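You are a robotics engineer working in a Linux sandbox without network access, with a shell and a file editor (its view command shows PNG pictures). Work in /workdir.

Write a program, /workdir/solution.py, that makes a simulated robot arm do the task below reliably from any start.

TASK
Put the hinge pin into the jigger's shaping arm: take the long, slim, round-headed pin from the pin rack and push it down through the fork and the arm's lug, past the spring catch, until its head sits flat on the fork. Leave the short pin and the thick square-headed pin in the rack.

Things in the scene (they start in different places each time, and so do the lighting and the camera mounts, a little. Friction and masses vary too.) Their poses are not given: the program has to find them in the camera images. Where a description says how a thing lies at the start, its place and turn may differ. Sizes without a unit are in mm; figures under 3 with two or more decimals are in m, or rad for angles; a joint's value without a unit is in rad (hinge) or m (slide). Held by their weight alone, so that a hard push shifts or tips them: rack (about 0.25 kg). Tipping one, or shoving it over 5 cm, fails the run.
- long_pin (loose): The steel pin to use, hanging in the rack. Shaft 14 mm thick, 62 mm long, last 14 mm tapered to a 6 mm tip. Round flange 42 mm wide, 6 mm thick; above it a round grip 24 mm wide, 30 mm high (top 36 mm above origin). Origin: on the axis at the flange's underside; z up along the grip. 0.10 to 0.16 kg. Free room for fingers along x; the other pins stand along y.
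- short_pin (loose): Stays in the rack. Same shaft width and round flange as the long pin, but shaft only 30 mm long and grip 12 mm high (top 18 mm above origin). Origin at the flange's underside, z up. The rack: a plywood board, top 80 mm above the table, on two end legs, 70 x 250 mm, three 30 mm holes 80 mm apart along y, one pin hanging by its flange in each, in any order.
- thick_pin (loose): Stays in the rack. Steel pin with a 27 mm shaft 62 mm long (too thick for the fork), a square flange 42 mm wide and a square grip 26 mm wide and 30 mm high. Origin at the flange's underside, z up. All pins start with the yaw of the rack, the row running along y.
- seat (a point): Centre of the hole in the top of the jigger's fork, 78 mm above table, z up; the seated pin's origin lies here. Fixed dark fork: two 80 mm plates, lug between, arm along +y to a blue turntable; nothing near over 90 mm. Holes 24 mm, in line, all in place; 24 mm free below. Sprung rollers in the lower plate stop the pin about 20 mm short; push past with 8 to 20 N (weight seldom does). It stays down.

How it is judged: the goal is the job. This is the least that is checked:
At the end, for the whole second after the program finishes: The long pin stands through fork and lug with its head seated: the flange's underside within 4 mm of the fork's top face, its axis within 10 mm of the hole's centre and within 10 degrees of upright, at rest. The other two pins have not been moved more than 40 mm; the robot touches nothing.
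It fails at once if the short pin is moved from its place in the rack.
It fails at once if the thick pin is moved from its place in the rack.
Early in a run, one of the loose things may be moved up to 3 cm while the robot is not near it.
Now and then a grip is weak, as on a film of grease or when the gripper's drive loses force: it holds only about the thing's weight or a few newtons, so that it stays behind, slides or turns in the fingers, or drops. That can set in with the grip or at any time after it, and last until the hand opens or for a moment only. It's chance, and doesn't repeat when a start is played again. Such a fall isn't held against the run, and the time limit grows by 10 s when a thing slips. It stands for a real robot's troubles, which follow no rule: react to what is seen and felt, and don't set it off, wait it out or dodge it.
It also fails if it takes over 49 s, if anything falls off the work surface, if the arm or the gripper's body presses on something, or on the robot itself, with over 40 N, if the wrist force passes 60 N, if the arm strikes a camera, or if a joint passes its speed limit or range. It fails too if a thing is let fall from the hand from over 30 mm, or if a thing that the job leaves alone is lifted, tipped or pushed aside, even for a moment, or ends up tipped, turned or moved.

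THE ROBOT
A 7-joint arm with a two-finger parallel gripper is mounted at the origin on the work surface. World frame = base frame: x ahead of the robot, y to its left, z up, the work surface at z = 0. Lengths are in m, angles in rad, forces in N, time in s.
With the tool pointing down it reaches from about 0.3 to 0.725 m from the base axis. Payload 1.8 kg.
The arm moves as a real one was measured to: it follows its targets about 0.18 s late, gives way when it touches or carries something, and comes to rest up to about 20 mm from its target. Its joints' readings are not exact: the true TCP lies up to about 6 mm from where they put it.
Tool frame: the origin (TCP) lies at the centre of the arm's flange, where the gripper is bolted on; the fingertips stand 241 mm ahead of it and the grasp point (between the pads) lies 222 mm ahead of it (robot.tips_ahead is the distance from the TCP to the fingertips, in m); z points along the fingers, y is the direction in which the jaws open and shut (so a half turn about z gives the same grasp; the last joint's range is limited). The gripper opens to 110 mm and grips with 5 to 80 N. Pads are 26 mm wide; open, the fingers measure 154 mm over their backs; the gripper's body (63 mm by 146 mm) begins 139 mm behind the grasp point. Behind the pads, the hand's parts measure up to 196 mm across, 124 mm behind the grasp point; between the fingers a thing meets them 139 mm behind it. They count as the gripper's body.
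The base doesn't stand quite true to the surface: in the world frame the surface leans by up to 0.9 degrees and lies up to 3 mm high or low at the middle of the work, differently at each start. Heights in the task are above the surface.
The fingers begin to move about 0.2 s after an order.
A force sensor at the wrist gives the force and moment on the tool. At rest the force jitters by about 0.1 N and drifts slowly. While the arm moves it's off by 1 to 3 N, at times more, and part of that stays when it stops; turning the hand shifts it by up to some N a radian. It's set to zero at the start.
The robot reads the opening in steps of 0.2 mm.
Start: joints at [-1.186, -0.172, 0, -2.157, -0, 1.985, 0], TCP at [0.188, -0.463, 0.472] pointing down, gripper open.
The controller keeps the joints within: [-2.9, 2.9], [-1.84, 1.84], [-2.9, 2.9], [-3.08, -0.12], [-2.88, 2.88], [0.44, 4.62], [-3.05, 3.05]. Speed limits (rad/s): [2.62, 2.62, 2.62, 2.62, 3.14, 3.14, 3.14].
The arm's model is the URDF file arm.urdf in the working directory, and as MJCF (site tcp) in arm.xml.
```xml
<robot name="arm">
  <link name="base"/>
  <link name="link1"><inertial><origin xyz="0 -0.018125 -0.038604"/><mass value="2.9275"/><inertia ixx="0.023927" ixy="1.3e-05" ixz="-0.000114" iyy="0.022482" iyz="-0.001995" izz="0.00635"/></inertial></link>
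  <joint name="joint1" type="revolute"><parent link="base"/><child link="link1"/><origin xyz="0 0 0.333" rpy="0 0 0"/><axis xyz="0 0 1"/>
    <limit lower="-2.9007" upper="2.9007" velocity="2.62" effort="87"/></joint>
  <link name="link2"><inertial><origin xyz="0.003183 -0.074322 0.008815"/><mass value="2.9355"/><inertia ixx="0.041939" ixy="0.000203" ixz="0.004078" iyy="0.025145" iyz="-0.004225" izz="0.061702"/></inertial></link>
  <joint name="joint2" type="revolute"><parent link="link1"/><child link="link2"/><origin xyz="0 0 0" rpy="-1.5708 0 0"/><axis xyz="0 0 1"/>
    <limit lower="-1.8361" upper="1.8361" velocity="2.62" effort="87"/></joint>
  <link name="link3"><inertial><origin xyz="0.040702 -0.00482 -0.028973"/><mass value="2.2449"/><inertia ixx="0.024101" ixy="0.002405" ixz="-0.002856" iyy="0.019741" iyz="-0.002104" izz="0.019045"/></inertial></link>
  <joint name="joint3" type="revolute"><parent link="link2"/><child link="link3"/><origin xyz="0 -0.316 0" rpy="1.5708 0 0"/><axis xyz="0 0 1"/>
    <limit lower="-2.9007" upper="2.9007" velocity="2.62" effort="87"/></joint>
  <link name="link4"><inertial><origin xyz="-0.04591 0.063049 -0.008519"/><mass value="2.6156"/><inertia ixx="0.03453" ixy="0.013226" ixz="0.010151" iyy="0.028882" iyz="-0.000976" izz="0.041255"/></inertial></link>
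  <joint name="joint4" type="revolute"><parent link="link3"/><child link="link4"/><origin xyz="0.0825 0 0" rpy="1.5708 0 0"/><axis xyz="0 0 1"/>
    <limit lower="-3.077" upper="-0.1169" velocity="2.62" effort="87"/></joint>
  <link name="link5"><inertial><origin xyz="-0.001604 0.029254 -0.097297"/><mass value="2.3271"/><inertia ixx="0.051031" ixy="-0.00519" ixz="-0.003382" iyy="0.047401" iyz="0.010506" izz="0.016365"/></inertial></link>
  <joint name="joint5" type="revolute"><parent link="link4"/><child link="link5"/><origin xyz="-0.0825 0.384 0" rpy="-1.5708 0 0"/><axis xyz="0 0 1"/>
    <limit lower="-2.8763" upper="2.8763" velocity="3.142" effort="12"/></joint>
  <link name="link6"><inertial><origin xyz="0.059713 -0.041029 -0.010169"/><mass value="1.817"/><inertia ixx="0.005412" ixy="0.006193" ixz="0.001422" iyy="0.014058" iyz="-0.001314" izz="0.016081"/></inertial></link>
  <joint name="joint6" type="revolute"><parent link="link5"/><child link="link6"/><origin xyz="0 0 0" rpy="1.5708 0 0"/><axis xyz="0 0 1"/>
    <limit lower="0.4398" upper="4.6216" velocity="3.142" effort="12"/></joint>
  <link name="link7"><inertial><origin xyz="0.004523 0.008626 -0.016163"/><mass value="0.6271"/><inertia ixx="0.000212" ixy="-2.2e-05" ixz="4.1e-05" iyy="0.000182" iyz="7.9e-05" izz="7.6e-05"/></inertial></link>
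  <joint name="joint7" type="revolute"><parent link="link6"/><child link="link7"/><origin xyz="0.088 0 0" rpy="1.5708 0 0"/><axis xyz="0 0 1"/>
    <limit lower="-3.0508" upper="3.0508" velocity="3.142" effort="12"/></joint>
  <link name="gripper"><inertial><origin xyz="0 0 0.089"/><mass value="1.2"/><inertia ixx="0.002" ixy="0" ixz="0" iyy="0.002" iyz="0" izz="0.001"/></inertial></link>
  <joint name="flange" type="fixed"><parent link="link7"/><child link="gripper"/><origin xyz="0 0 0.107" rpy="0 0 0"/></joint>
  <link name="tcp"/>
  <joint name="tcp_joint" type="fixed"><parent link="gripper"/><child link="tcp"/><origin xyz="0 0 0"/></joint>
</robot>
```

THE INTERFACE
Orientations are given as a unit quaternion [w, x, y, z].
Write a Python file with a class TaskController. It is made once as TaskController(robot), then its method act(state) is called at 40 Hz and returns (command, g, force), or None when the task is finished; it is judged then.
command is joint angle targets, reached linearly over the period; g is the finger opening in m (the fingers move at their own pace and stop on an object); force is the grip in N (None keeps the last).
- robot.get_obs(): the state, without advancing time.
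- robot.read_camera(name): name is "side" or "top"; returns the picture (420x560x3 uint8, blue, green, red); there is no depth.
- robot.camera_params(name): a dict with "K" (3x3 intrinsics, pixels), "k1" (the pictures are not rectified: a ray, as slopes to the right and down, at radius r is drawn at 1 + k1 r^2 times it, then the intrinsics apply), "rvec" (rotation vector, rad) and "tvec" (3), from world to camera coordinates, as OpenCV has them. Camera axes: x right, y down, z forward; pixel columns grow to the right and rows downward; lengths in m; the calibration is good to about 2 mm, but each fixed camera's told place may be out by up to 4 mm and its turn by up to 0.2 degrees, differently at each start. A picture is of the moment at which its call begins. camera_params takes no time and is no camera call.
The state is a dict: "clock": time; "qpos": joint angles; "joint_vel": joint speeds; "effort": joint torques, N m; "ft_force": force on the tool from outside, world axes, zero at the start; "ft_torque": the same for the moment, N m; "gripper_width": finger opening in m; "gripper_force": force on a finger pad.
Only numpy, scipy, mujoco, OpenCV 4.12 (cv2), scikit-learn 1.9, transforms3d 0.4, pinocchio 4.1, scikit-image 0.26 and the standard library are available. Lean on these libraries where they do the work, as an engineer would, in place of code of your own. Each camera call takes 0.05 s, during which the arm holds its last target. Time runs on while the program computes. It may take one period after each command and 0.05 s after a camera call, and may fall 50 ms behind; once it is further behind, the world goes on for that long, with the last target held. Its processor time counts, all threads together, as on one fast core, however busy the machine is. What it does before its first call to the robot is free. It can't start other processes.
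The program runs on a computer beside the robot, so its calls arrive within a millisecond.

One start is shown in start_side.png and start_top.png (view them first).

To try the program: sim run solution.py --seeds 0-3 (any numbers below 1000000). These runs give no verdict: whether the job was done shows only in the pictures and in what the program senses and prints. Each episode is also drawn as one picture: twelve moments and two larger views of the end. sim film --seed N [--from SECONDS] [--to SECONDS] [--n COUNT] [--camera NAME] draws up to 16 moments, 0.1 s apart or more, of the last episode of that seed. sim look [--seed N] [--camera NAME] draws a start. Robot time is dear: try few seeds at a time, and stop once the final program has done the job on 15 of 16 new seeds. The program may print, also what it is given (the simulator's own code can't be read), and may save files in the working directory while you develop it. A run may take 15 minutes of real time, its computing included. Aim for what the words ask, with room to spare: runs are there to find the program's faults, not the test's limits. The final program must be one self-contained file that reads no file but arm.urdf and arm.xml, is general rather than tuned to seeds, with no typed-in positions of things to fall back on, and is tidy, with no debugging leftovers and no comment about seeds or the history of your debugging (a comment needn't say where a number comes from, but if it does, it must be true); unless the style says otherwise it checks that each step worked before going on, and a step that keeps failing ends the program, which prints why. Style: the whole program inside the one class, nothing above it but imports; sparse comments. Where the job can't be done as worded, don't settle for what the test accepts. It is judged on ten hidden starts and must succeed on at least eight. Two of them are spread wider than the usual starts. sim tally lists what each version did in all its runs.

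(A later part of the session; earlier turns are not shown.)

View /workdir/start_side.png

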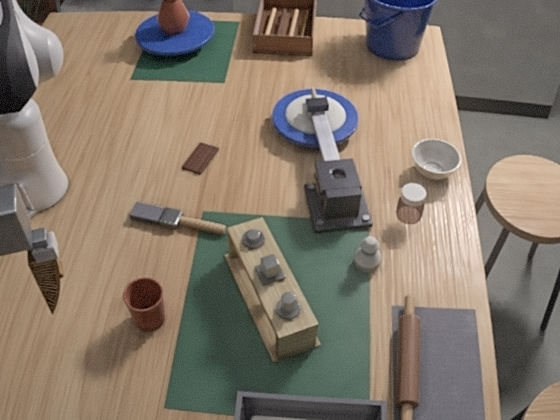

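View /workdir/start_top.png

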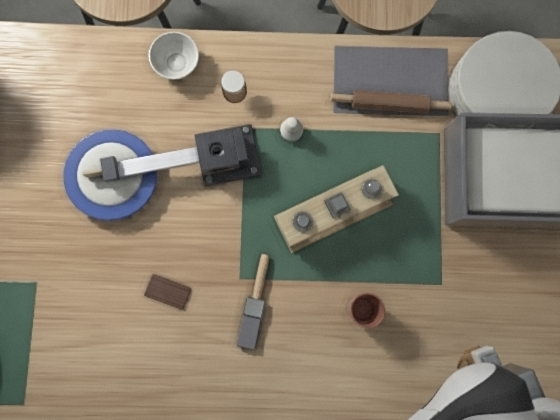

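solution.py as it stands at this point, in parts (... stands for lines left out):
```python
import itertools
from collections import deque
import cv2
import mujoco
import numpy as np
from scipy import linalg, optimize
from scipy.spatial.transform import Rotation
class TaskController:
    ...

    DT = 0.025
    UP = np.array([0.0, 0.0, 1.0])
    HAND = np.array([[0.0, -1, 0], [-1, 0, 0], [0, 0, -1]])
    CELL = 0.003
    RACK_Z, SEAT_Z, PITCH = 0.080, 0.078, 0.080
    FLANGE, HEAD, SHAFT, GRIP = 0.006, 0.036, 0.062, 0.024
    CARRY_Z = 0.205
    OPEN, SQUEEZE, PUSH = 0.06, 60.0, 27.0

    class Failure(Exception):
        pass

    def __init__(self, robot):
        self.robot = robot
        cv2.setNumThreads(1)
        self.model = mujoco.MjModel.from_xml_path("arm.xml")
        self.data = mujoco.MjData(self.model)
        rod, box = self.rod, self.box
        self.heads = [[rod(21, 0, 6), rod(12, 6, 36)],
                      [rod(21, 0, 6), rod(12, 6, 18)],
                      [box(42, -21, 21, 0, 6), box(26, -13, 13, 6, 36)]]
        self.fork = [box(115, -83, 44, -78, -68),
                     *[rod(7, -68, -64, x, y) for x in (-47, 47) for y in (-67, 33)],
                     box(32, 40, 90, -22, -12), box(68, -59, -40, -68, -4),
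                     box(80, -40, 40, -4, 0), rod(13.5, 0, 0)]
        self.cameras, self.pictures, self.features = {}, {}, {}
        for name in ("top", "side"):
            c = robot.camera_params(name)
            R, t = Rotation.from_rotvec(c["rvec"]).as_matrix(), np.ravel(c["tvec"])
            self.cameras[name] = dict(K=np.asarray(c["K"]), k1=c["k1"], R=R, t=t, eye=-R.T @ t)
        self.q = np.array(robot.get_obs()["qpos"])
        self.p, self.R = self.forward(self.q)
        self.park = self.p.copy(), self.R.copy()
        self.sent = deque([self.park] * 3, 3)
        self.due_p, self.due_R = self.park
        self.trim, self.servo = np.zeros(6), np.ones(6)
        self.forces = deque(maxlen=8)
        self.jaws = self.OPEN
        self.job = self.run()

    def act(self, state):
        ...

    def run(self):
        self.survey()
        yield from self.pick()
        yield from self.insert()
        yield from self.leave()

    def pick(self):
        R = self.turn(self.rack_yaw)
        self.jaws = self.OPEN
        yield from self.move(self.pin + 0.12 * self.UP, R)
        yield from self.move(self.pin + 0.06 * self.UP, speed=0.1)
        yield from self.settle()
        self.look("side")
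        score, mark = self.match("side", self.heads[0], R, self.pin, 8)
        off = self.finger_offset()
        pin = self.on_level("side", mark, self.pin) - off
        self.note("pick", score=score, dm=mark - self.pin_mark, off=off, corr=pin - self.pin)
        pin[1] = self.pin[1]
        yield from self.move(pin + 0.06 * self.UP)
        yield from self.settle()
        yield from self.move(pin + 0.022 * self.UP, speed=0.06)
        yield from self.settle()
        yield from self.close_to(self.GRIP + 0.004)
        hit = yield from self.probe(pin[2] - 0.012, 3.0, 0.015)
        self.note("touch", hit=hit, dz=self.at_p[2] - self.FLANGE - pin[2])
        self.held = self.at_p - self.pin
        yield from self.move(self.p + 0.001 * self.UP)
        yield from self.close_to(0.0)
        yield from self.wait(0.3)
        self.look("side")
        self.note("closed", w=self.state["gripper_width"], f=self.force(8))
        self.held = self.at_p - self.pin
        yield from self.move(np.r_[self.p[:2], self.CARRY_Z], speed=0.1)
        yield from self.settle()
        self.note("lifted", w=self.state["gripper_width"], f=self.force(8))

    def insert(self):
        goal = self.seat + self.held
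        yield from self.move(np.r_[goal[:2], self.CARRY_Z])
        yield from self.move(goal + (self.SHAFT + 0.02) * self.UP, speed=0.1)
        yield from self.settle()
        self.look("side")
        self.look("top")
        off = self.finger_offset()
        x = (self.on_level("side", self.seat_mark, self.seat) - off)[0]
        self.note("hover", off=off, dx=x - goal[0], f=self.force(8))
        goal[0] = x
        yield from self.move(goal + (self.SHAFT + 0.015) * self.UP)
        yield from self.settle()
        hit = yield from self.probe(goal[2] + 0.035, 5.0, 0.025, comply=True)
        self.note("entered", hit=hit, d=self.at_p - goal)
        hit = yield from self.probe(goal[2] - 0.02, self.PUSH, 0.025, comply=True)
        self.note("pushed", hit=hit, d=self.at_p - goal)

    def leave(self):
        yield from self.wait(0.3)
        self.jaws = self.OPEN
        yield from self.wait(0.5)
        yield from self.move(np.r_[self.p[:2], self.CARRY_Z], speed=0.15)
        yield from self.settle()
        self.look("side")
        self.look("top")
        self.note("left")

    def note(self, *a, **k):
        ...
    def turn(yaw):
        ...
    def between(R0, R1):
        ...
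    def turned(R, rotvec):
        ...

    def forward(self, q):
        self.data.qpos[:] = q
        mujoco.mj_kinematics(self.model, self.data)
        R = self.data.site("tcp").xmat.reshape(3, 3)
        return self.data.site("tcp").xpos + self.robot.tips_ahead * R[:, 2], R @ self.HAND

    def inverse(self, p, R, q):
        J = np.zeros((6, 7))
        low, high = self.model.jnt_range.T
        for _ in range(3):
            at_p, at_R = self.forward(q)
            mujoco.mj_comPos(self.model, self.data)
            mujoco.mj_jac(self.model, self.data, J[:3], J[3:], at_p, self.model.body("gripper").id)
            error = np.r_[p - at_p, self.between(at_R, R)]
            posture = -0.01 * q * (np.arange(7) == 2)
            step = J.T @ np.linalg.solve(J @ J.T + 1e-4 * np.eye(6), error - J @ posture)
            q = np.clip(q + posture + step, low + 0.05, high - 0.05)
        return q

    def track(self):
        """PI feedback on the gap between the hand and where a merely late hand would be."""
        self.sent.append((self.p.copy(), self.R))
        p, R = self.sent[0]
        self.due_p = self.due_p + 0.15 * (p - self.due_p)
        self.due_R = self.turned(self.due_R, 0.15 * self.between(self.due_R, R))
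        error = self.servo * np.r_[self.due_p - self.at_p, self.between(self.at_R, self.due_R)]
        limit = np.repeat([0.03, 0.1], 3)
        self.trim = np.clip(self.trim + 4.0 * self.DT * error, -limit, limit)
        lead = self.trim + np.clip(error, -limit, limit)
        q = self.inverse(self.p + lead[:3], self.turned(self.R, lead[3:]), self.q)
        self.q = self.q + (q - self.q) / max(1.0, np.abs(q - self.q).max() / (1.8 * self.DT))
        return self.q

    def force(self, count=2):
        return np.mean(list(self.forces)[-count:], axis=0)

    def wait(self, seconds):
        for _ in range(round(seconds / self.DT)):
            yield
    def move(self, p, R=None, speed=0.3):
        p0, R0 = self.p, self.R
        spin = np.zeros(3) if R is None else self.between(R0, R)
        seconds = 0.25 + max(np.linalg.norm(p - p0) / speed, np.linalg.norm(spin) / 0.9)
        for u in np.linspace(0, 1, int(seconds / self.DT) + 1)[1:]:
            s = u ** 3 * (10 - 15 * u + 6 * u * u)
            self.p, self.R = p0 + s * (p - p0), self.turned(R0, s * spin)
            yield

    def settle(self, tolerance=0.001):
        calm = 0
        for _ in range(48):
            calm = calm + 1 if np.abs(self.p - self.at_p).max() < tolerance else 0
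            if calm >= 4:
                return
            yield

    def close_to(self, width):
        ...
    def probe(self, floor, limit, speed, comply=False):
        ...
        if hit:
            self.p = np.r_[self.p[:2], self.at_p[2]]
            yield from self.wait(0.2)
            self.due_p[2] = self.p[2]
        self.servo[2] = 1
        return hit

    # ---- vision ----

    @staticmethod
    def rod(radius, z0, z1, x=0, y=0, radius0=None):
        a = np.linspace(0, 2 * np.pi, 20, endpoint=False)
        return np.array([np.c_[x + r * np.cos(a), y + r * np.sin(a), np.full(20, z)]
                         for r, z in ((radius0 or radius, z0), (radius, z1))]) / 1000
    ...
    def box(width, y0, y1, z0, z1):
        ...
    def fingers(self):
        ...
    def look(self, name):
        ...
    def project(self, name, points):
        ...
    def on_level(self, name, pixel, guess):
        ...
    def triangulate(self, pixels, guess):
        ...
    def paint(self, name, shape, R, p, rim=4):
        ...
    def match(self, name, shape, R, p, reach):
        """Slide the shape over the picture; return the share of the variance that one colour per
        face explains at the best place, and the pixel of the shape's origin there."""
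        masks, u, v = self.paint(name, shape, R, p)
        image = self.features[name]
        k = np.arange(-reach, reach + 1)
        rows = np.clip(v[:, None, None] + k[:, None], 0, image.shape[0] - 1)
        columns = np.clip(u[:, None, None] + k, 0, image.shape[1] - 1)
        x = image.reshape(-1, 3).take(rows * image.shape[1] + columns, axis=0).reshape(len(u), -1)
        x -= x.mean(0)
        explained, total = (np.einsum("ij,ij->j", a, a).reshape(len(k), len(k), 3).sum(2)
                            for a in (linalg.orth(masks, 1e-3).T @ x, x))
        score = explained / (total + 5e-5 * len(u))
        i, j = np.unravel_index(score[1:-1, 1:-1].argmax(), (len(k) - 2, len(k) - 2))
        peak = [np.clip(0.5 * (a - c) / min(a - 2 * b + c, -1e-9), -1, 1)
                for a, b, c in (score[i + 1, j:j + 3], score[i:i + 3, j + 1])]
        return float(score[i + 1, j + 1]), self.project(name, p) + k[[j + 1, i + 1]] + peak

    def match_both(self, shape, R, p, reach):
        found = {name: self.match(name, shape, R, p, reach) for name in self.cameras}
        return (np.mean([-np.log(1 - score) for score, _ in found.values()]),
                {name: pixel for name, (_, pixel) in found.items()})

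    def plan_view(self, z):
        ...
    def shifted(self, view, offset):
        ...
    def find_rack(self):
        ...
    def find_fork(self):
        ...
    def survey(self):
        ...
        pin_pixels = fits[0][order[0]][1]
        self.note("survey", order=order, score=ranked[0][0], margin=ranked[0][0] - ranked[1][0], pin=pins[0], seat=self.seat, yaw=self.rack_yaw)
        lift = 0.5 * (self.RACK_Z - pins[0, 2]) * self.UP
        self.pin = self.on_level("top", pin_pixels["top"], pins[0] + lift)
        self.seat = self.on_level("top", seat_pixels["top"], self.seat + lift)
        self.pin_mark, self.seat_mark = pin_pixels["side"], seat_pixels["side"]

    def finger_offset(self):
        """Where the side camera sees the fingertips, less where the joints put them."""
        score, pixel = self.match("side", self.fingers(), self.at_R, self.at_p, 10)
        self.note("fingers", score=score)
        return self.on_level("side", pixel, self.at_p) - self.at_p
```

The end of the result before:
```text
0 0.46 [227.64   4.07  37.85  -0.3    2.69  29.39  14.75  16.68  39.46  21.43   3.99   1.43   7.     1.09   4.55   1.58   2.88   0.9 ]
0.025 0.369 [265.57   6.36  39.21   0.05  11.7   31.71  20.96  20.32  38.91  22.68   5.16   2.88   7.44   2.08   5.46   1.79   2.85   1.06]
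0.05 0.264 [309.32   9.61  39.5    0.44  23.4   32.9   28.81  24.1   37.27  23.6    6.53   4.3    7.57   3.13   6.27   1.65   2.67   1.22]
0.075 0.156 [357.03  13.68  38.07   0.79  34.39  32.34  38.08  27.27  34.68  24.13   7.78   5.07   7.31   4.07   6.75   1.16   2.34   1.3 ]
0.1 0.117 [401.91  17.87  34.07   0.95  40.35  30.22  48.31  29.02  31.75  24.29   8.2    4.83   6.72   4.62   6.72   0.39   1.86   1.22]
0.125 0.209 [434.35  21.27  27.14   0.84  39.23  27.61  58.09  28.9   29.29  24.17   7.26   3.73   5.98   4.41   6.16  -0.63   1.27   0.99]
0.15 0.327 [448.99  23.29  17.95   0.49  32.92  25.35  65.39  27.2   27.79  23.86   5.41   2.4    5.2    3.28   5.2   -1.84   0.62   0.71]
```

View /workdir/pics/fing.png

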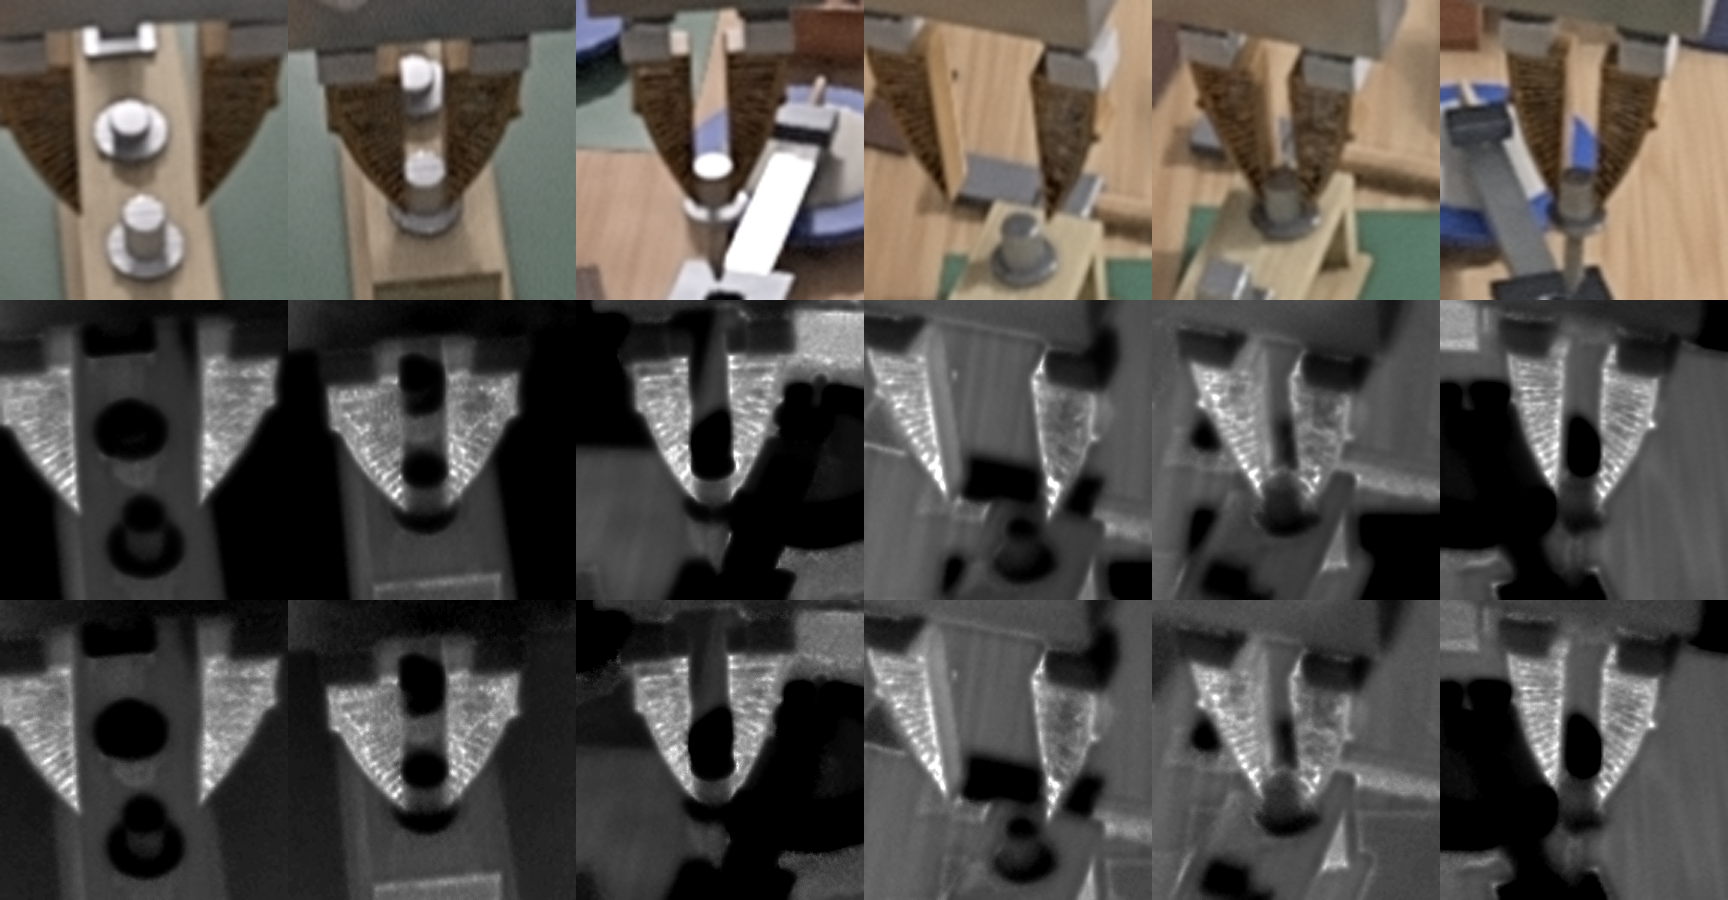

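```bash
cd /workdir; cat > offline.py <<'E'
import pickle,numpy as np,mujoco,importlib,sys
from collections import deque
np.set_printoptions(precision=2,suppress=True,linewidth=200)
L,_=pickle.load(open('probe.pkl','rb'));m=mujoco.MjModel.from_xml_path('arm.xml');d=mujoco.MjData(m)
t=np.array([l['clock'] for l in L]);Vv=np.array([l['joint_vel'] for l in L]);Ac=np.gradient(Vv,t,axis=0);r=[]
for l,a in zip(L,Ac):
    d.qpos[:]=l['qpos'];d.qvel[:]=l['joint_vel'];d.qacc[:]=a;mujoco.mj_inverse(m,d);r.append(l['effort']-d.qfrc_inverse)
r=np.array(r);fr=[]
for j in range(7):
    k=(abs(Vv[:,j])>.03)&(t<13.5);fr.append(np.linalg.lstsq(np.c_[np.sign(Vv[k,j]),Vv[k,j],np.ones(k.sum())],r[k,j],rcond=None)[0])
fr=np.array(fr)
m.dof_frictionloss[:]=np.abs(fr[:,0]);m.dof_damping[:]=np.maximum(fr[:,1],0);m.opt.timestep=.0025
class Rob:
    tips_ahead=.2413
    def __init__(s): s.d=mujoco.MjData(m);s.d.qpos[:]=L[0]['qpos'];s.buf=deque([s.d.qpos.copy()]*32,32);s.last=s.d.qpos.copy()
    def camera_params(s,n): return pickle.load(open('data/000.pkl','rb'))[n]['par']
    def get_obs(s): return dict(qpos=s.d.qpos.copy(),joint_vel=s.d.qvel.copy(),ft_force=np.zeros(3),ft_torque=np.zeros(3),clock=s.d.time,gripper_width=.06,gripper_force=0)
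    def step(s,q):
        d=s.d;J=np.zeros((6,7))
        for i in range(10):
            s.buf.append(s.last+(q-s.last)*(i+1)/10);mujoco.mj_forward(m,d);mujoco.mj_jacSite(m,d,J[:3],J[3:],0)
            K=J.T@np.diag([400]*3+[15]*3)@J+np.diag([40,30,50,25,35,25,10]);D=J.T@np.diag([37]*3+[1]*3)@J+np.diag([4,6,5,5,2,2,1])
            d.qfrc_applied[:]=K@(s.buf[0]-d.qpos)-D@d.qvel+d.qfrc_bias;mujoco.mj_step(m,d)
        s.last=q.copy()
if __name__=='__main__':
    print(fr.T)
    src=open('solution.py').read()
    for kp,ki,nd,al in [(1,4,3,.15),(0,2,6,.25),(0,3,6,.25),(.3,3,6,.25),(0,4,6,.25),(.3,2,6,.25),(0,3,7,.25),(0,3,6,.35),(0,3,5,.25),(.5,3,6,.25),(.3,4,6,.25),(.3,3,7,.35)]:
        ns={};exec(src.replace('4.0 * self.DT','%f * self.DT'%ki).replace('+ np.clip(error','+ %f*np.clip(error'%kp).replace('] * 3, 3)','] * %d, %d)'%(nd,nd)).replace('0.15 * ','%f * '%al),ns)
        rb=Rob();c=ns['TaskController'](rb);out=[]
        def job():
            for p,R,sp in (([.55,-.25,.2],c.turn(.2),.3),([.55,-.25,.14],None,.1),([.555,-.247,.14],None,.1),([.555,-.247,.1],None,.06),([.555,-.247,.205],None,.1),([.5,.12,.205],None,.25),([.5,.12,.17],None,.1)):
                yield from c.move(np.array(p),R,sp);t0=c.state['clock'];yield from c.settle(.0012);t1=c.state['clock'];e=0
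                for _ in range(12): e=max(e,abs(c.p-c.at_p).max());yield
                out.append((t1-t0,e*1e3))
        c.job=job()
        while (a:=c.act(rb.get_obs())) is not None: rb.step(a[0])
        print(kp,ki,nd,al,np.array(out)[:,0],np.array(out)[:,1])
E
python3 offline.py
```

```bash
cd /workdir; cat > t6.py <<'E'
import pickle,cv2,numpy as np,sys
from solution import TaskController as T
np.set_printoptions(precision=4,suppress=True,linewidth=200)
class Rb:
    tips_ahead=.2413
    def __init__(s,p): s.p=p
    def camera_params(s,n): return s.p[n]
    def get_obs(s): return dict(qpos=[-1.186,-.172,0,-2.157,0,1.985,0])
cs=[]
for tag in sys.argv[1:]:
    D=pickle.load(open('logs/%s.pkl'%tag,'rb'))
    for s in D['snaps'][2:]:
        if s['name']!='side' or s['t']>20: continue
        c=T(Rb(D['pars']));b,g,r=cv2.split(s['pic'].astype('f'));t=b+g+r+20;y=(g-b)/t
        f=np.clip((y-np.median(y)-.015)/.03,0,1)*np.clip((1.-t/np.median(t))/.3,0,1)
        c.features['side']=cv2.merge([f,f,f]);cs.append((c,s,f))
def fingers(w,g,c,s):
    t0,t1,w0,w1,h,i0=g
    F=[np.array([[(k*(w/2+i0),-b,z),(k*(w/2+a),-b,z),(k*(w/2+a),b,z),(k*(w/2+i0),b,z)] for a,b,z in ((t0,w0,0),(t1,w1,h))])/1000 for k in (-1,1)]
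    e=(c.cameras['side']['eye']-s['p'])@s['R'][:,0]
    return F+[f[:,[0,3]] for f,k in zip(F,(-1,1)) if k*e<w/2000]
g=np.array([1,30,6,13,70,0.])
def cost(g): return -sum(c.match('side',fingers(s['w']*1e3,g,c,s),s['R'],s['p'],8)[0] for c,s,f in cs)
for it in range(3):
    for i in (0,1,2,3,5):
        g[i]+=min((cost(g+d*np.eye(6)[i]),d) for d in (-2,-1,0,1,2))[1]
    print(g,cost(g))
o=[]
for c,s,f in cs:
    F=fingers(s['w']*1e3,g,c,s);sc,u=c.match('side',F,s['R'],s['p'],10);q=c.on_level('side',u,s['p']);print(s['t'],round(sc,2),q-s['p'])
    cc=np.round(u).astype(int)-[48,65];cc=np.maximum(cc,0)
    im=cv2.cvtColor(cv2.resize((f*255).astype('u1')[cc[1]:cc[1]+80,cc[0]:cc[0]+96],None,fx=3,fy=3),8)
    for b in F:
        z=(c.project('side',b.reshape(-1,3)@s['R'].T+q)-cc+.5)*3-.5
        cv2.polylines(im,[cv2.convexHull(np.round(z).astype('i4'))],True,(0,0,255))
    o.append(im)
while len(o)%6: o.append(o[0]*0)
cv2.imwrite('pics/fing.png',np.vstack([np.hstack(o[i:i+6]) for i in range(0,len(o),6)]))
E
OMP_NUM_THREADS=1 python3 t6.py 0.3634 0.3637
```

View /workdir/pics/fing.png

```text
[[ 0.87  0.98  0.77  0.77  0.52  0.76  0.33]
 [-0.37  0.15 -0.7   0.   -0.17  0.09 -0.  ]
 [-0.47 -1.31 -0.54  1.26  0.52  0.13 -0.  ]]
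1 4 3 0.15 [1.2  1.2  0.25 0.85 0.32 1.2  1.2 ] [5.39 2.9  1.51 0.75 0.49 3.82 2.89]
0 2 6 0.25 [1.2  1.2  1.08 1.1  1.2  1.2  1.2 ] [2.57 2.44 0.89 0.73 1.11 2.7  1.28]
0 3 6 0.25 [1.2  1.2  0.75 1.2  1.2  1.2  1.2 ] [7.76 3.09 0.86 0.83 1.07 3.36 2.91]
0.3 3 6 0.25 [1.2  1.2  0.7  1.02 0.07 1.2  1.2 ] [2.74 2.09 0.93 0.81 1.66 2.73 2.3 ]
0 4 6 0.25 [1.2 1.2 0.2 1.2 1.2 1.2 1.2] [5.71 3.77 2.33 2.26 3.64 3.78 2.01]
0.3 2 6 0.25 [1.2  0.93 0.75 1.07 0.95 1.12 1.2 ] [2.44 1.03 1.05 0.81 0.91 1.07 2.53]
0 3 7 0.25 [1.2  1.2  1.2  1.05 0.07 1.2  0.67] [6.4  3.14 1.11 0.78 1.45 2.82 1.16]
0 3 6 0.35 [1.2 1.2 0.7 1.2 1.2 1.2 1.2] [7.85 1.68 1.01 1.73 1.47 3.75 4.23]
0 3 5 0.25 [1.2  1.2  0.68 1.2  1.2  1.2  1.2 ] [7.87 2.13 0.93 1.24 1.74 3.67 4.03]
0.5 3 6 0.25 [1.2  1.2  0.45 0.95 0.12 0.55 1.2 ] [1.97 1.25 0.77 0.95 0.99 2.72 1.38]
0.3 4 6 0.25 [1.2  1.08 0.48 1.03 0.52 1.2  1.2 ] [1.71 1.34 1.36 0.61 0.59 1.58 2.79]
0.3 3 7 0.35 [1.2  1.2  0.73 1.1  1.   1.2  1.2 ] [2.87 2.23 0.97 0.86 0.95 2.76 2.36]
```

```text
[ 2. 30.  8. 11. 70.  2.] -3.182568460702896
[ 2. 30.  8. 11. 70.  2.] -3.182568460702896
[ 2. 30.  8. 11. 70.  2.] -3.182568460702896
4.1583 0.6 [-0.0018 -0.0037  0.    ]
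11.2583 0.53 [-0.0032 -0.0059  0.    ]
16.4333 0.53 [-0.0032 -0.0053  0.    ]
4.2667 0.52 [-0.0169  0.0226  0.    ]
10.6167 0.47 [-0.0012 -0.009   0.    ]
15.4917 0.56 [-0.0015 -0.0094  0.    ]
```

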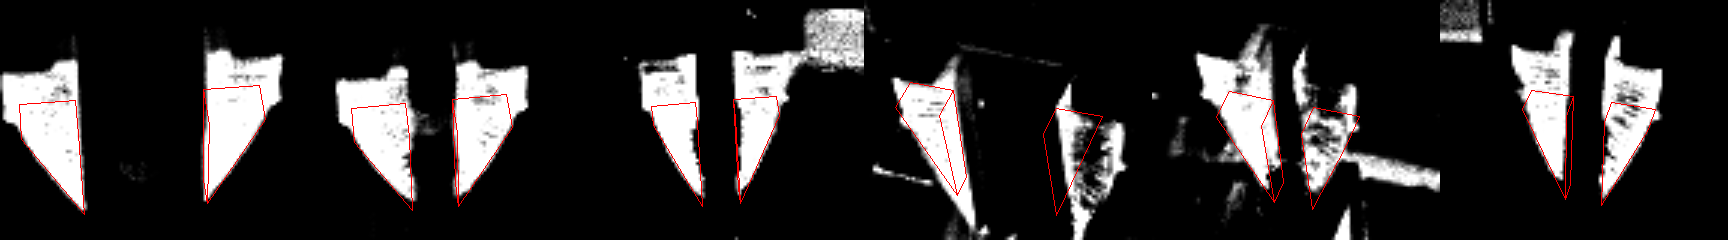

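```bash
cd /workdir; cat > off2.py <<'E'
from offline import *
import offline
from solution import TaskController as T
class C(T):
    def track(s):
        if not hasattr(s,'plan'): s.plan=deque([s.q]*3,3); s.sent=deque([(s.p,s.R)]*s.nd,s.nd); s.v=np.zeros(7)
        s.sent.append((s.p.copy(),s.R)); s.due_p,s.due_R=s.sent[0]
        q=s.inverse(s.p,s.R,s.plan[-1]); s.plan.append(q)
        v=(q-s.plan[1])/s.DT; a=(v-(s.plan[1]-s.plan[0])/s.DT)/s.DT
        J=np.zeros((6,7));s.forward(q);mujoco.mj_comPos(s.model,s.data);mujoco.mj_jacSite(s.model,s.data,J[:3],J[3:],0)
        K=J.T@np.diag([400]*3+[15]*3)@J+np.diag([40,30,50,25,35,25,10]);D=J.T@np.diag([37]*3+[1]*3)@J+np.diag([4,6,5,5,2,2,1])
        mujoco.mj_crb(s.model,s.data);Ma=np.zeros(7);mujoco.mj_mulM(s.model,s.data,Ma,a)
        ff=np.linalg.solve(K,s.kd*D@v+s.km*Ma+s.kf*np.array([.85,.95,.75,.75,.5,.75,.3])*np.tanh(v/.01))
        e=np.r_[s.due_p-s.at_p,s.between(s.at_R,s.due_R)]
        s.trim+=s.ki*s.DT*e; l=s.trim+s.kp*e
        s.q=s.inverse(s.p+l[:3],s.turned(s.R,l[3:]),q)+ff
        return s.q
f0=m.dof_frictionloss.copy()
st=Rob.step
for kp,ki,nd,kd,km,kf in [(.3,2,5,1,1,.8),(.3,2,5,1,0,.8),(.3,2,5,1,1,0),(.3,3,5,1,1,.8),(0,2,5,1,1,.8),(.5,2,5,1,1,.8),(.3,2,6,1,1,.8),(.3,2,4,1,1,.8)]:
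  for fs in (.7,1.3):
        m.dof_frictionloss[:]=f0*fs
        rb=Rob();c=C(rb);out=[];c.kp,c.ki,c.nd,c.kd,c.km,c.kf=kp,ki,nd,kd,km,kf;E=[]
        def job():
            for p,R,sp in (([.55,-.25,.2],c.turn(.2),.3),([.55,-.25,.14],None,.1),([.555,-.247,.14],None,.1),([.555,-.247,.1],None,.06),([.555,-.247,.205],None,.1),([.5,.12,.205],None,.25),([.5,.12,.17],None,.1)):
                yield from c.move(np.array(p),R,sp);t0=c.state['clock'];yield from c.settle(.0015);t1=c.state['clock'];e=0
                for _ in range(12): e=max(e,abs(c.p-c.at_p).max());yield
                out.append((t1-t0,e*1e3))
        c.job=job()
        while (a:=c.act(rb.get_obs())) is not None: rb.step(a[0]);E.append(c.due_p-c.at_p)
        print(kp,ki,nd,kd,km,kf,fs,np.array(out)[:,0],np.array(out)[:,1],np.abs(E).max(0)*1e3)
E
python3 off2.py
cat > t7.py <<'E'
import pickle,cv2,numpy as np,sys
from solution import TaskController as T
np.set_printoptions(precision=4,suppress=True,linewidth=200)
class Rb:
    tips_ahead=.2413
    def __init__(s,p): s.p=p
    def camera_params(s,n): return s.p[n]
    def get_obs(s): return dict(qpos=[-1.186,-.172,0,-2.157,0,1.985,0])
cs=[]
for tag in sys.argv[1:]:
    D=pickle.load(open('logs/%s.pkl'%tag,'rb'))
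    for s in D['snaps'][2:]:
        if s['name']!='side' or s['t']>20 or s['p'][1]<-.44: continue
        c=T(Rb(D['pars']));b,g,r=cv2.split(s['pic'].astype('f'));t=b+g+r+20;y=(g-b)/t
        f=np.clip((y-np.median(y)-.01)/.02,0,1)*np.clip((1.-t/np.median(t))/.3,0,1)
        f=cv2.morphologyEx(f,cv2.MORPH_CLOSE,np.ones((3,3)))
        cs.append((c,s,f))
def fit(c,s,f,g):
    t0,t1,t2,t3,w0,w1,h,i0=g;w=s['w']*500+i0
    u0=c.project('side',s['p']);lo=np.round(u0).astype(int)-[60,60];im=np.zeros((70*4,120*4),'u1')
    prof=((t0,w0,0),(t1,(w0+w1)/2,35),(t2,w1,70),(t3,w1,h))
    for k in (-1,1):
        P=np.array([(k*(w+x),y,z) for a,b,z in prof for x,y in ((0,-b),(a,-b),(a,b))])/1000
        z=(c.project('side',P@s['R'].T+s['p'])-lo)*4+1.5
        cv2.fillConvexPoly(im,cv2.convexHull(np.round(z).astype('i4')),255)
    tm=cv2.resize(im,(120,70),interpolation=cv2.INTER_AREA).astype('f')/255
    win=cv2.getRectSubPix(f,(141,91),tuple(lo+[60.,35.]))
    sc=cv2.matchTemplate(win-.4,tm,cv2.TM_CCORR)/tm.sum()
    i,j=np.unravel_index(sc[1:-1,1:-1].argmax(),(20,20));pk=[.5*(a-cc)/min(a-2*b+cc,-1e-9) for a,b,cc in (sc[i+1,j:j+3],sc[i:i+3,j+1])]
    v=np.dstack([win[i+1:i+71,j+1:j+121]]*2+[tm]);
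    return sc[i+1,j+1]*tm.sum()/600,u0+[j-9,i-9]+np.clip(pk,-1,1),v,sc[i+1,j+1]
g=np.array([2,19,31,34,8,11,100,1.])
def cost(g): return -sum(fit(*e,g)[0] for e in cs)
for it in range(4):
    for i in range(8):
        g[i]+=min((cost(g+d*np.eye(8)[i]),abs(d),d) for d in (-2,-1,0,1,2))[2]
    print(g,cost(g))
o=[]
for c,s,f in cs:
    _,u,v,sc=fit(c,s,f,g);print(s['t'],round(sc,2),c.on_level('side',u,s['p'])-s['p']);o.append(cv2.resize((v*255).astype('u1'),None,fx=2.5,fy=2.5))
while len(o)%6: o.append(o[0]*0)
cv2.imwrite('pics/fing.png',np.vstack([np.hstack(o[i:i+6]) for i in range(0,len(o),6)]))
E
OMP_NUM_THREADS=1 python3 t7.py 0.3634 0.3637
```

View /workdir/pics/fing.png

```text
0.3 2 5 1 1 0.8 0.7 [0.07 0.07 0.07 0.08 0.08 0.07 0.27] [0.77 0.63 1.28 0.33 0.3  1.22 1.22] [1.22 1.45 2.56]
0.3 2 5 1 1 0.8 1.3 [0.57 0.1  0.53 1.2  0.07 0.17 0.62] [1.61 1.1  1.29 1.45 0.85 1.35 1.41] [4.03 4.49 5.3 ]
0.3 2 5 1 0 0.8 0.7 [1.2  1.1  0.4  0.65 1.2  1.02 0.7 ] [3.34 1.12 1.23 1.32 1.37 1.03 1.42] [ 8.56  8.88 10.74]
0.3 2 5 1 0 0.8 1.3 [0.75 0.42 0.78 1.2  1.2  0.12 1.2 ] [2.17 1.24 1.26 1.98 2.01 3.95 3.47] [11.72 13.   10.58]
0.3 2 5 1 1 0 0.7 [0.65 0.1  0.55 0.08 0.08 0.07 0.07] [1.24 0.93 1.21 1.48 1.35 1.73 1.03] [5.13 5.38 5.47]
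0.3 2 5 1 1 0 1.3 [1.2  0.28 0.5  0.08 0.27 1.2  0.9 ] [1.63 0.96 1.25 1.77 0.93 1.46 1.27] [7.24 7.43 8.85]
0.3 3 5 1 1 0.8 0.7 [0.07 0.07 0.07 0.08 0.08 0.07 0.25] [0.75 0.65 1.49 0.59 0.68 1.28 0.94] [1.37 1.64 2.62]
0.3 3 5 1 1 0.8 1.3 [0.57 0.35 0.65 0.08 0.08 0.07 0.85] [1.36 1.44 1.14 1.17 1.32 0.94 1.83] [5.33 4.63 5.05]
0 2 5 1 1 0.8 0.7 [0.1  0.07 0.35 0.08 0.08 0.07 0.47] [1.19 0.85 1.44 0.77 0.45 1.45 1.29] [1.55 1.78 2.4 ]
0 2 5 1 1 0.8 1.3 [1.2  1.1  0.1  1.2  0.07 0.22 0.87] [1.9  1.29 1.44 1.74 0.84 1.38 1.55] [7.82 5.65 6.95]
0.5 2 5 1 1 0.8 0.7 [0.07 0.07 0.07 0.08 0.08 0.07 0.22] [0.7  0.53 1.01 0.38 0.22 1.09 0.93] [1.2  1.35 2.65]
0.5 2 5 1 1 0.8 1.3 [0.07 0.07 0.45 0.08 0.1  0.2  0.62] [1.97 0.6  1.35 1.12 1.27 1.51 1.4 ] [3.98 3.81 3.76]
0.3 2 6 1 1 0.8 0.7 [1.12 0.5  0.1  0.08 0.82 0.52 0.12] [1.03 1.36 1.42 1.27 1.15 1.26 0.85] [6.26 6.24 4.47]
0.3 2 6 1 1 0.8 1.3 [1.   0.33 0.3  0.08 0.8  0.35 0.07] [1.16 1.39 1.17 1.24 1.14 1.11 0.59] [5.3  5.97 3.39]
0.3 2 4 1 1 0.8 0.7 [0.65 0.55 0.73 0.5  0.67 0.8  0.35] [1.05 1.34 1.29 1.44 1.26 1.33 0.93] [5.86 5.28 3.11]
0.3 2 4 1 1 0.8 1.3 [1.2  0.93 1.2  0.52 0.07 0.92 1.2 ] [1.75 1.11 1.65 1.44 1.38 1.28 3.15] [8.41 6.52 5.43]
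[  4.  21.  33.  36.  10.   9. 101.   1.] -6.4759774
[  4.  22.  34.  37.  10.   7. 101.   1.] -6.592553
[  4.  22.  35.  37.  10.   5. 101.   1.] -6.6893454
[  4.  22.  36.  37.  10.   3. 101.   1.] -6.770069
4.1583 0.54 [-0.0026  0.0022  0.    ]
11.2583 0.53 [-0.0035  0.0003  0.    ]
16.4333 0.5 [-0.0053  0.0099  0.    ]
4.2667 0.41 [-0.0057  0.0014  0.    ]
10.6167 0.43 [-0.0043 -0.0003  0.    ]
15.4917 0.49 [-0.0021  0.0038  0.    ]
```

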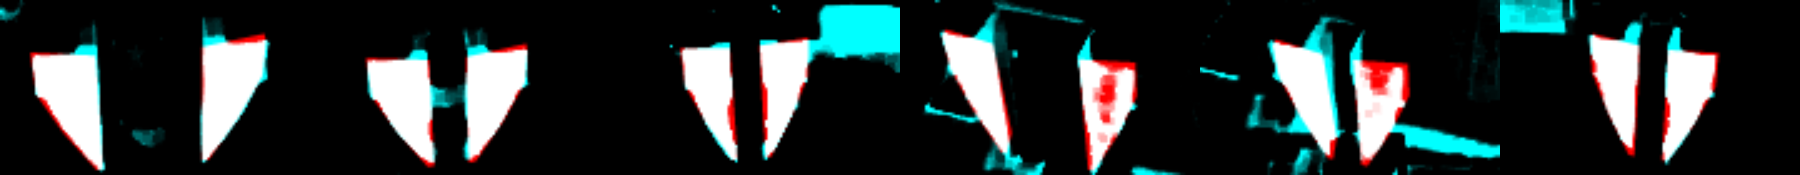

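```bash
cd /workdir; cat > ed.py <<'E'
import re
s=open('solution.py').read()
def cut(a,b,new):
    global s
    i=s.index(a);j=s.index(b,i) if b else len(s);s=s[:i]+new+s[j:]
s=s.replace("CARRY_Z = 0.205","CARRY_Z = 0.215")
s=s.replace('''    class Failure(Exception):
        pass
''','''    # The arm as a spring and damper, in task space and in joint space, with dry friction.
    STIFFNESS = np.diag([400.0] * 3 + [15.0] * 3), np.diag([40.0, 30, 50, 25, 35, 25, 10])
    DAMPING = np.diag([37.0] * 3 + [1.0] * 3), np.diag([4.0, 6, 5, 5, 2, 2, 1])
    FRICTION = np.array([0.7, 0.75, 0.6, 0.6, 0.4, 0.6, 0.25])

    class Failure(Exception):
        pass
''')
cut("        self.sent = deque","        self.forces =",'''        self.plan = deque([self.q] * 5, 5)
        self.trim, self.pressing = np.zeros(6), False
''')
cut("    def inverse(","    def force(",'''    def jacobian(self, point):
        J = np.zeros((6, 7))
        mujoco.mj_comPos(self.model, self.data)
        mujoco.mj_jac(self.model, self.data, J[:3], J[3:], point, self.model.body("gripper").id)
        return J

    def inverse(self, p, R, q, steps=3):
        low, high = self.model.jnt_range.T
        for _ in range(steps):
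            at_p, at_R = self.forward(q)
            J = self.jacobian(at_p)
            error = np.r_[p - at_p, self.between(at_R, R)]
            step = J.T @ np.linalg.solve(J @ J.T + 1e-4 * np.eye(6), error)
            q = np.clip(q + step / max(1.0, np.abs(step).max() / 0.3), low + 0.1, high - 0.1)
        return q

    def track(self):
        """Joint targets for the wanted pose: feed-forward through the arm's springs, and PI feedback."""
        plan = self.plan
        plan.append(self.inverse(self.p, self.R, plan[-1]))
        self.due_p, self.due_R = self.forward(plan[0])
        speed = (plan[-1] - plan[-2]) / self.DT
        push = np.clip((plan[-1] - 2 * plan[-2] + plan[-3]) / self.DT ** 2, -6, 6)
        tips = self.jacobian(self.forward(plan[-1])[0])
        J = self.jacobian(self.data.site("tcp").xpos)
        K, D = (J.T @ task @ J + joint for task, joint in (self.STIFFNESS, self.DAMPING))
        torque = np.zeros(7)
        mujoco.mj_crb(self.model, self.data)
        mujoco.mj_mulM(self.model, self.data, torque, push)
        torque += D @ speed + self.FRICTION * np.tanh(speed / 0.01)

        error = np.r_[self.due_p - self.at_p, self.between(self.at_R, self.due_R)]
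        lead = np.zeros(6)
        if self.pressing:
            # The spring wound up against an obstacle is to push straight down.
            give = tips @ np.linalg.solve(K, tips[2])
            lead = min(error[2], 0) * give / give[2]
            lead[2] = error[2] = 0
        limit = np.repeat([0.03, 0.1], 3)
        self.trim = np.clip(self.trim + 2.0 * self.DT * error, -limit, limit)
        lead += self.trim + np.clip(0.4 * error, -limit, limit)
        q = self.inverse(self.p + lead[:3], self.turned(self.R, lead[3:]), plan[-1]) + np.linalg.solve(K, torque)
        low, high = self.model.jnt_range.T
        self.q = np.clip(self.q + np.clip(q - self.q, -0.055, 0.055), low + 0.03, high - 0.03)
        return self.q

''')
s=s.replace("seconds = 0.25 +","seconds = 0.35 +")
cut("    def settle(","    # ---- vision",'''    def settle(self):
        calm = 0
        for _ in range(40):
            calm = calm + 1 if np.abs(self.p - self.at_p).max() < 0.0015 else 0
            if calm >= 5:
                return
            yield

    def close_to(self, width):
        while self.jaws > width:
            self.jaws = max(width, self.jaws - 0.07 * self.DT)
            yield
        yield from self.wait(0.25)

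    def probe(self, floor, limit, speed):
        """Lower the hand, giving way sideways, until it meets `limit` newtons (True) or gets to `floor`."""
        self.pressing, hit = True, False
        while not hit and self.at_p[2] > floor and self.at_p[2] - self.p[2] < 0.09:
            f = self.force() - self.tare
            hit = f[2] > limit
            sideways = 0.0015 * (f[:2] - np.clip(f[:2], -1.5, 1.5))
            self.p = self.p + np.r_[sideways, -speed] * self.DT
            yield
        self.reached = self.at_p
        if hit:
            self.p = np.r_[self.p[:2], self.at_p[2]]
            self.plan.extend([self.inverse(self.p, self.R, self.plan[-1])] * 5)
        self.pressing = False
        return hit

''')
cut("    def fingers(","    def look(","")
cut("    def finger_offset(",None,'''    def finger_offset(self):
        """Where the side camera sees the fingertips, less where the joints put them."""
        b, g, r = cv2.split(self.pictures["side"])
        total = b + g + r + 20
        amber = (g - b) / total
        lattice = (np.clip((amber - np.median(amber) - 0.01) / 0.02, 0, 1)
                   * np.clip((1 - total / np.median(total)) / 0.3, 0, 1))
        lattice = cv2.morphologyEx(lattice, cv2.MORPH_CLOSE, np.ones((3, 3)))
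        tips = self.project("side", self.at_p)
        corner = np.round(tips) - 60
        half = 500 * self.state["gripper_width"] + 1
        profile = ((3, 9, 0), (20, 10, 35), (30, 11, 65), (36, 12, 100))
        masks = np.zeros((2, 320, 480), "f")
        for mask, rings in zip(masks, (profile, profile[:3])):
            for s in (-1, 1):
                points = np.array([(s * (half + x), y, z) for a, w, z in rings for x, y in ((0, -w), (a, -w), (a, w))])
                outline = (self.project("side", points / 1000 @ self.at_R.T + self.at_p) - corner) * 4 + 1.5
                cv2.fillConvexPoly(mask, cv2.convexHull(np.round(outline).astype("i4")), 1)
        whole, lower = (cv2.resize(mask, (120, 80), interpolation=cv2.INTER_AREA) for mask in masks)
        template = (2 * whole - 1) * cv2.dilate(lower, np.ones((7, 7)))
        window = cv2.getRectSubPix(lattice, (140, 100), tuple(corner + [59.5, 39.5]))
        score, shift = self.peak(cv2.matchTemplate(window - 0.5, template, cv2.TM_CCORR) / np.abs(template).sum())
        self.note("fingers", score=score)
        return self.on_level("side", tips + shift, self.at_p) - self.at_p
''')
cut("        score = explained /","    def match_both",'''        score, shift = self.peak(explained / (total + 5e-5 * len(u)))
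        return score, self.project(name, p) + shift

    @staticmethod
    def peak(score):
        """The top of a square score map, and its sub-pixel offset from the map's middle."""
        i, j = np.unravel_index(score[1:-1, 1:-1].argmax(), (len(score) - 2,) * 2)
        fine = [np.clip(0.5 * (a - c) / min(a - 2 * b + c, -1e-9), -1, 1)
                for a, b, c in (score[i + 1, j:j + 3], score[i:i + 3, j + 1])]
        return float(score[i + 1, j + 1]), np.array([j, i]) + 1 - len(score) // 2 + fine

''')
cut("    def pick(","    def note(",'''    def pick(self):
        R = self.turn(self.rack_yaw)
        self.jaws = self.OPEN
        yield from self.move(self.pin + 0.11 * self.UP, R)
        yield from self.move(self.pin + 0.06 * self.UP, speed=0.15)
        yield from self.settle()
        self.look("side")
        score, mark = self.match("side", self.heads[0], R, self.pin, 8)
        off = self.finger_offset()
        pin = self.on_level("side", mark, self.pin) - off
        self.note("pick", score=score, dm=mark - self.pin_mark, off=off, corr=pin - self.pin)
        pin[1] = self.pin[1]
        yield from self.move(pin + 0.022 * self.UP, speed=0.08)
        yield from self.close_to(self.GRIP + 0.005)
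        self.tare = self.force(8)
        hit = yield from self.probe(pin[2] - 0.012, 2.5, 0.02)
        level = self.reached - self.FLANGE * self.UP
        self.note("touch", hit=hit, dz=level[2] - pin[2], corr=self.on_level("side", mark, level) - off - self.pin)
        yield from self.move(self.p + 0.001 * self.UP)
        self.jaws = 0.0
        yield from self.wait(0.45)
        self.look("side")
        self.note("closed", w=self.state["gripper_width"], f=self.force(8), off=self.finger_offset())
        self.held = self.at_p - self.pin
        yield from self.move(np.r_[self.p[:2], self.CARRY_Z], speed=0.15)
        self.note("lifted", w=self.state["gripper_width"], f=self.force(8))

    def insert(self):
        goal = self.seat + self.held
        yield from self.move(np.r_[goal[:2], self.CARRY_Z])
        yield from self.move(goal + (self.SHAFT + 0.025) * self.UP, speed=0.15)
        yield from self.settle()
        self.look("side")
        off = self.finger_offset()
        x = (self.on_level("side", self.seat_mark, self.seat) - off)[0]
        self.note("hover", off=off, dx=x - goal[0], f=self.force(8), w=self.state["gripper_width"])
        if self.state["gripper_width"] < 0.012:
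            yield from self.move(*self.park)
            yield from self.wait(1.0)
            self.look("side")
            self.look("top")
            raise self.Failure("dropped")
        goal[0] = x
        self.tare = self.force(8)
        yield from self.move(goal + (self.SHAFT + 0.02) * self.UP)
        hit = yield from self.probe(goal[2] + 0.048, 5.0, 0.03)
        self.note("entered", hit=hit, d=self.reached - goal)
        if hit:
            raise self.Failure("missed")
        hit = yield from self.probe(goal[2] - 0.02, self.PUSH, 0.035)
        self.note("pushed", hit=hit, d=self.reached - goal, w=self.state["gripper_width"])

''' + s[s.index("    def leave("):s.index("    def note(")])
s=s.replace("        self.jaws = self.OPEN\n        self.job","        self.due_p, self.due_R = self.park\n        self.jaws = self.OPEN\n        self.job")
open('solution.py','w').write(s)
E
python3 ed.py; cat solution.py harness.py > dev.py; sim run dev.py --seeds 1-4
```

```text
seed 1: ran (18.65 s, 0.33 s of it while the program computed)
  peaks (forces smoothed over 0.04 s; joint_speed as a share of its limit): {'wrist_N': 27.07, 'joint_speed': 0.55}
  printed:
    log 0.3637
      0.0 fork score=1.4003 yaw=0.2705
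      0.0 survey order=(2, 0, 1) score=4.7946 margin=0.3725 pin=[ 0.4482 -0.0986  0.0654] seat=[0.6426 0.1272 0.0628] yaw=-0.2372
      3.6 fingers score=0.3635
      3.6 pick score=0.6273 dm=[0.2803 0.1805] off=[-0.0036  0.0019  0.    ] corr=[ 0.0074 -0.0081  0.    ]
      5.7 touch hit=1. dz=0.0096 corr=[ 0.0092 -0.0162  0.0096]
      6.5 fingers score=0.3779
      6.5 closed w=0.0205 f=[-0.874   0.537   0.8689] off=[-0.0027  0.0006  0.    ]
      7.8 lifted w=0.0205 f=[-0.0985 -0.2925 -0.0807]
      9.9 fingers score=0.4267
      9.9 hover off=[-0.0011 -0.0003  0.    ] dx=-0.0041 f=[-0.5838  0.0672 -1.0652] w=0.0205
     11.7 entered hit=0. d=[0.0009 0.0001 0.0474]
     14.4 pushed hit=1. d=[ 0.0035  0.0006 -0.0015] w=0.0205
     17.1 left 
seed 2: ran (18.21 s, 0.31 s of it while the program computed)
  peaks (forces smoothed over 0.04 s; joint_speed as a share of its limit): {'wrist_N': 28.49, 'joint_speed': 0.36}
  printed:
    log 0.3544
      0.0 fork score=1.5705 yaw=-0.0262
      0.0 survey order=(0, 2, 1) score=5.1065 margin=0.7503 pin=[ 0.5524 -0.2745  0.079 ] seat=[0.5965 0.1429 0.0834] yaw=0.1277
      3.1 fingers score=0.4837
      3.1 pick score=0.8048 dm=[ 0.0209 -0.0212] off=[0.0012 0.0037 0.    ] corr=[-0.0006 -0.0039  0.    ]
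      5.6 touch hit=1. dz=0.0009 corr=[-0.0005 -0.0045  0.0009]
      6.4 fingers score=0.4634
      6.4 closed w=0.0206 f=[ 0.1621 -0.4124  0.5326] off=[0.0013 0.0033 0.    ]
      7.7 lifted w=0.0206 f=[ 0.2613 -0.5561 -0.3518]
     10.2 fingers score=0.4406
     10.2 hover off=[-0.      0.0096  0.    ] dx=-0.0004 f=[ 0.0704 -0.3164 -1.3319] w=0.0206
     12.0 entered hit=0. d=[-0.0002 -0.0001  0.0478]
     14.6 pushed hit=1. d=[-0.0006  0.0003 -0.0031] w=0.0206
     16.7 left 
seed 3: ran (17.97 s, 0.33 s of it while the program computed)
  peaks (forces smoothed over 0.04 s; joint_speed as a share of its limit): {'wrist_N': 26.57, 'joint_speed': 0.48}
  printed:
    log 0.3521
      0.0 fork score=1.6421 yaw=0.0524
      0.0 survey order=(1, 0, 2) score=4.9078 margin=0.7595 pin=[ 0.4235 -0.1681  0.0748] seat=[0.5532 0.0659 0.0763] yaw=-0.2621
      3.5 fingers score=0.3765
      3.5 pick score=0.7885 dm=[-0.0007 -0.0329] off=[-0.0004 -0.0012  0.    ] corr=[ 0.0023 -0.0005  0.    ]
      6.1 touch hit=1. dz=-0.0003 corr=[ 0.0022 -0.0003 -0.0003]
      6.9 fingers score=0.4111
      6.9 closed w=0.0206 f=[0.1383 0.1126 0.7657] off=[-0.0017  0.0004  0.    ]
      8.2 lifted w=0.0206 f=[-0.1249 -0.5934 -1.0106]
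     10.2 fingers score=0.4423
     10.2 hover off=[-0.0017  0.0039  0.    ] dx=-0.0004 f=[-0.0321  0.0823 -3.0687] w=0.0206
     11.9 entered hit=0. d=[-0.0003  0.0002  0.0477]
     14.4 pushed hit=1. d=[ 0.0002 -0.     -0.001 ] w=0.0206
     16.5 left 
seed 4: ran (12.42 s, 0.29 s of it while the program computed)
  peaks (forces smoothed over 0.04 s; joint_speed as a share of its limit): {'wrist_N': 5.18, 'joint_speed': 0.5}
  printed:
    log 0.3599
      0.0 fork score=1.493 yaw=-0.2618
      0.0 survey order=(0, 2, 1) score=5.4686 margin=0.8818 pin=[ 0.5322 -0.26    0.0825] seat=[0.5929 0.0779 0.0833] yaw=-0.2505
      3.0 fingers score=0.4215
      3.0 pick score=0.7691 dm=[-0.001   0.1715] off=[-0.005   0.0006  0.    ] corr=[0.0064 0.0006 0.    ]
      5.4 touch hit=1. dz=0.0048 corr=[ 0.0069 -0.0027  0.0048]
      6.2 fingers score=0.4221
      6.2 closed w=0.0206 f=[ 0.6255  0.4499 -0.6761] off=[-0.0055  0.0006  0.    ]
      7.4 lifted w=0.0206 f=[ 0.7036  0.4728 -0.106 ]
      9.6 fingers score=-0.0796
      9.6 hover off=[-0.0168  0.0293  0.    ] dx=0.0126 f=[ 0.4448  0.1318 -0.9329] w=0.0206
     11.1 entered hit=1. d=[0.     0.0001 0.0572]
    Stopped: missed
seed 1 drawn, picture: /workdir/pics/film_19_1.png
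seed 2 drawn, picture: /workdir/pics/film_19_2.png
seed 3 drawn, picture: /workdir/pics/film_19_3.png
seed 4 drawn, picture: /workdir/pics/film_19_4.png
4 run
```

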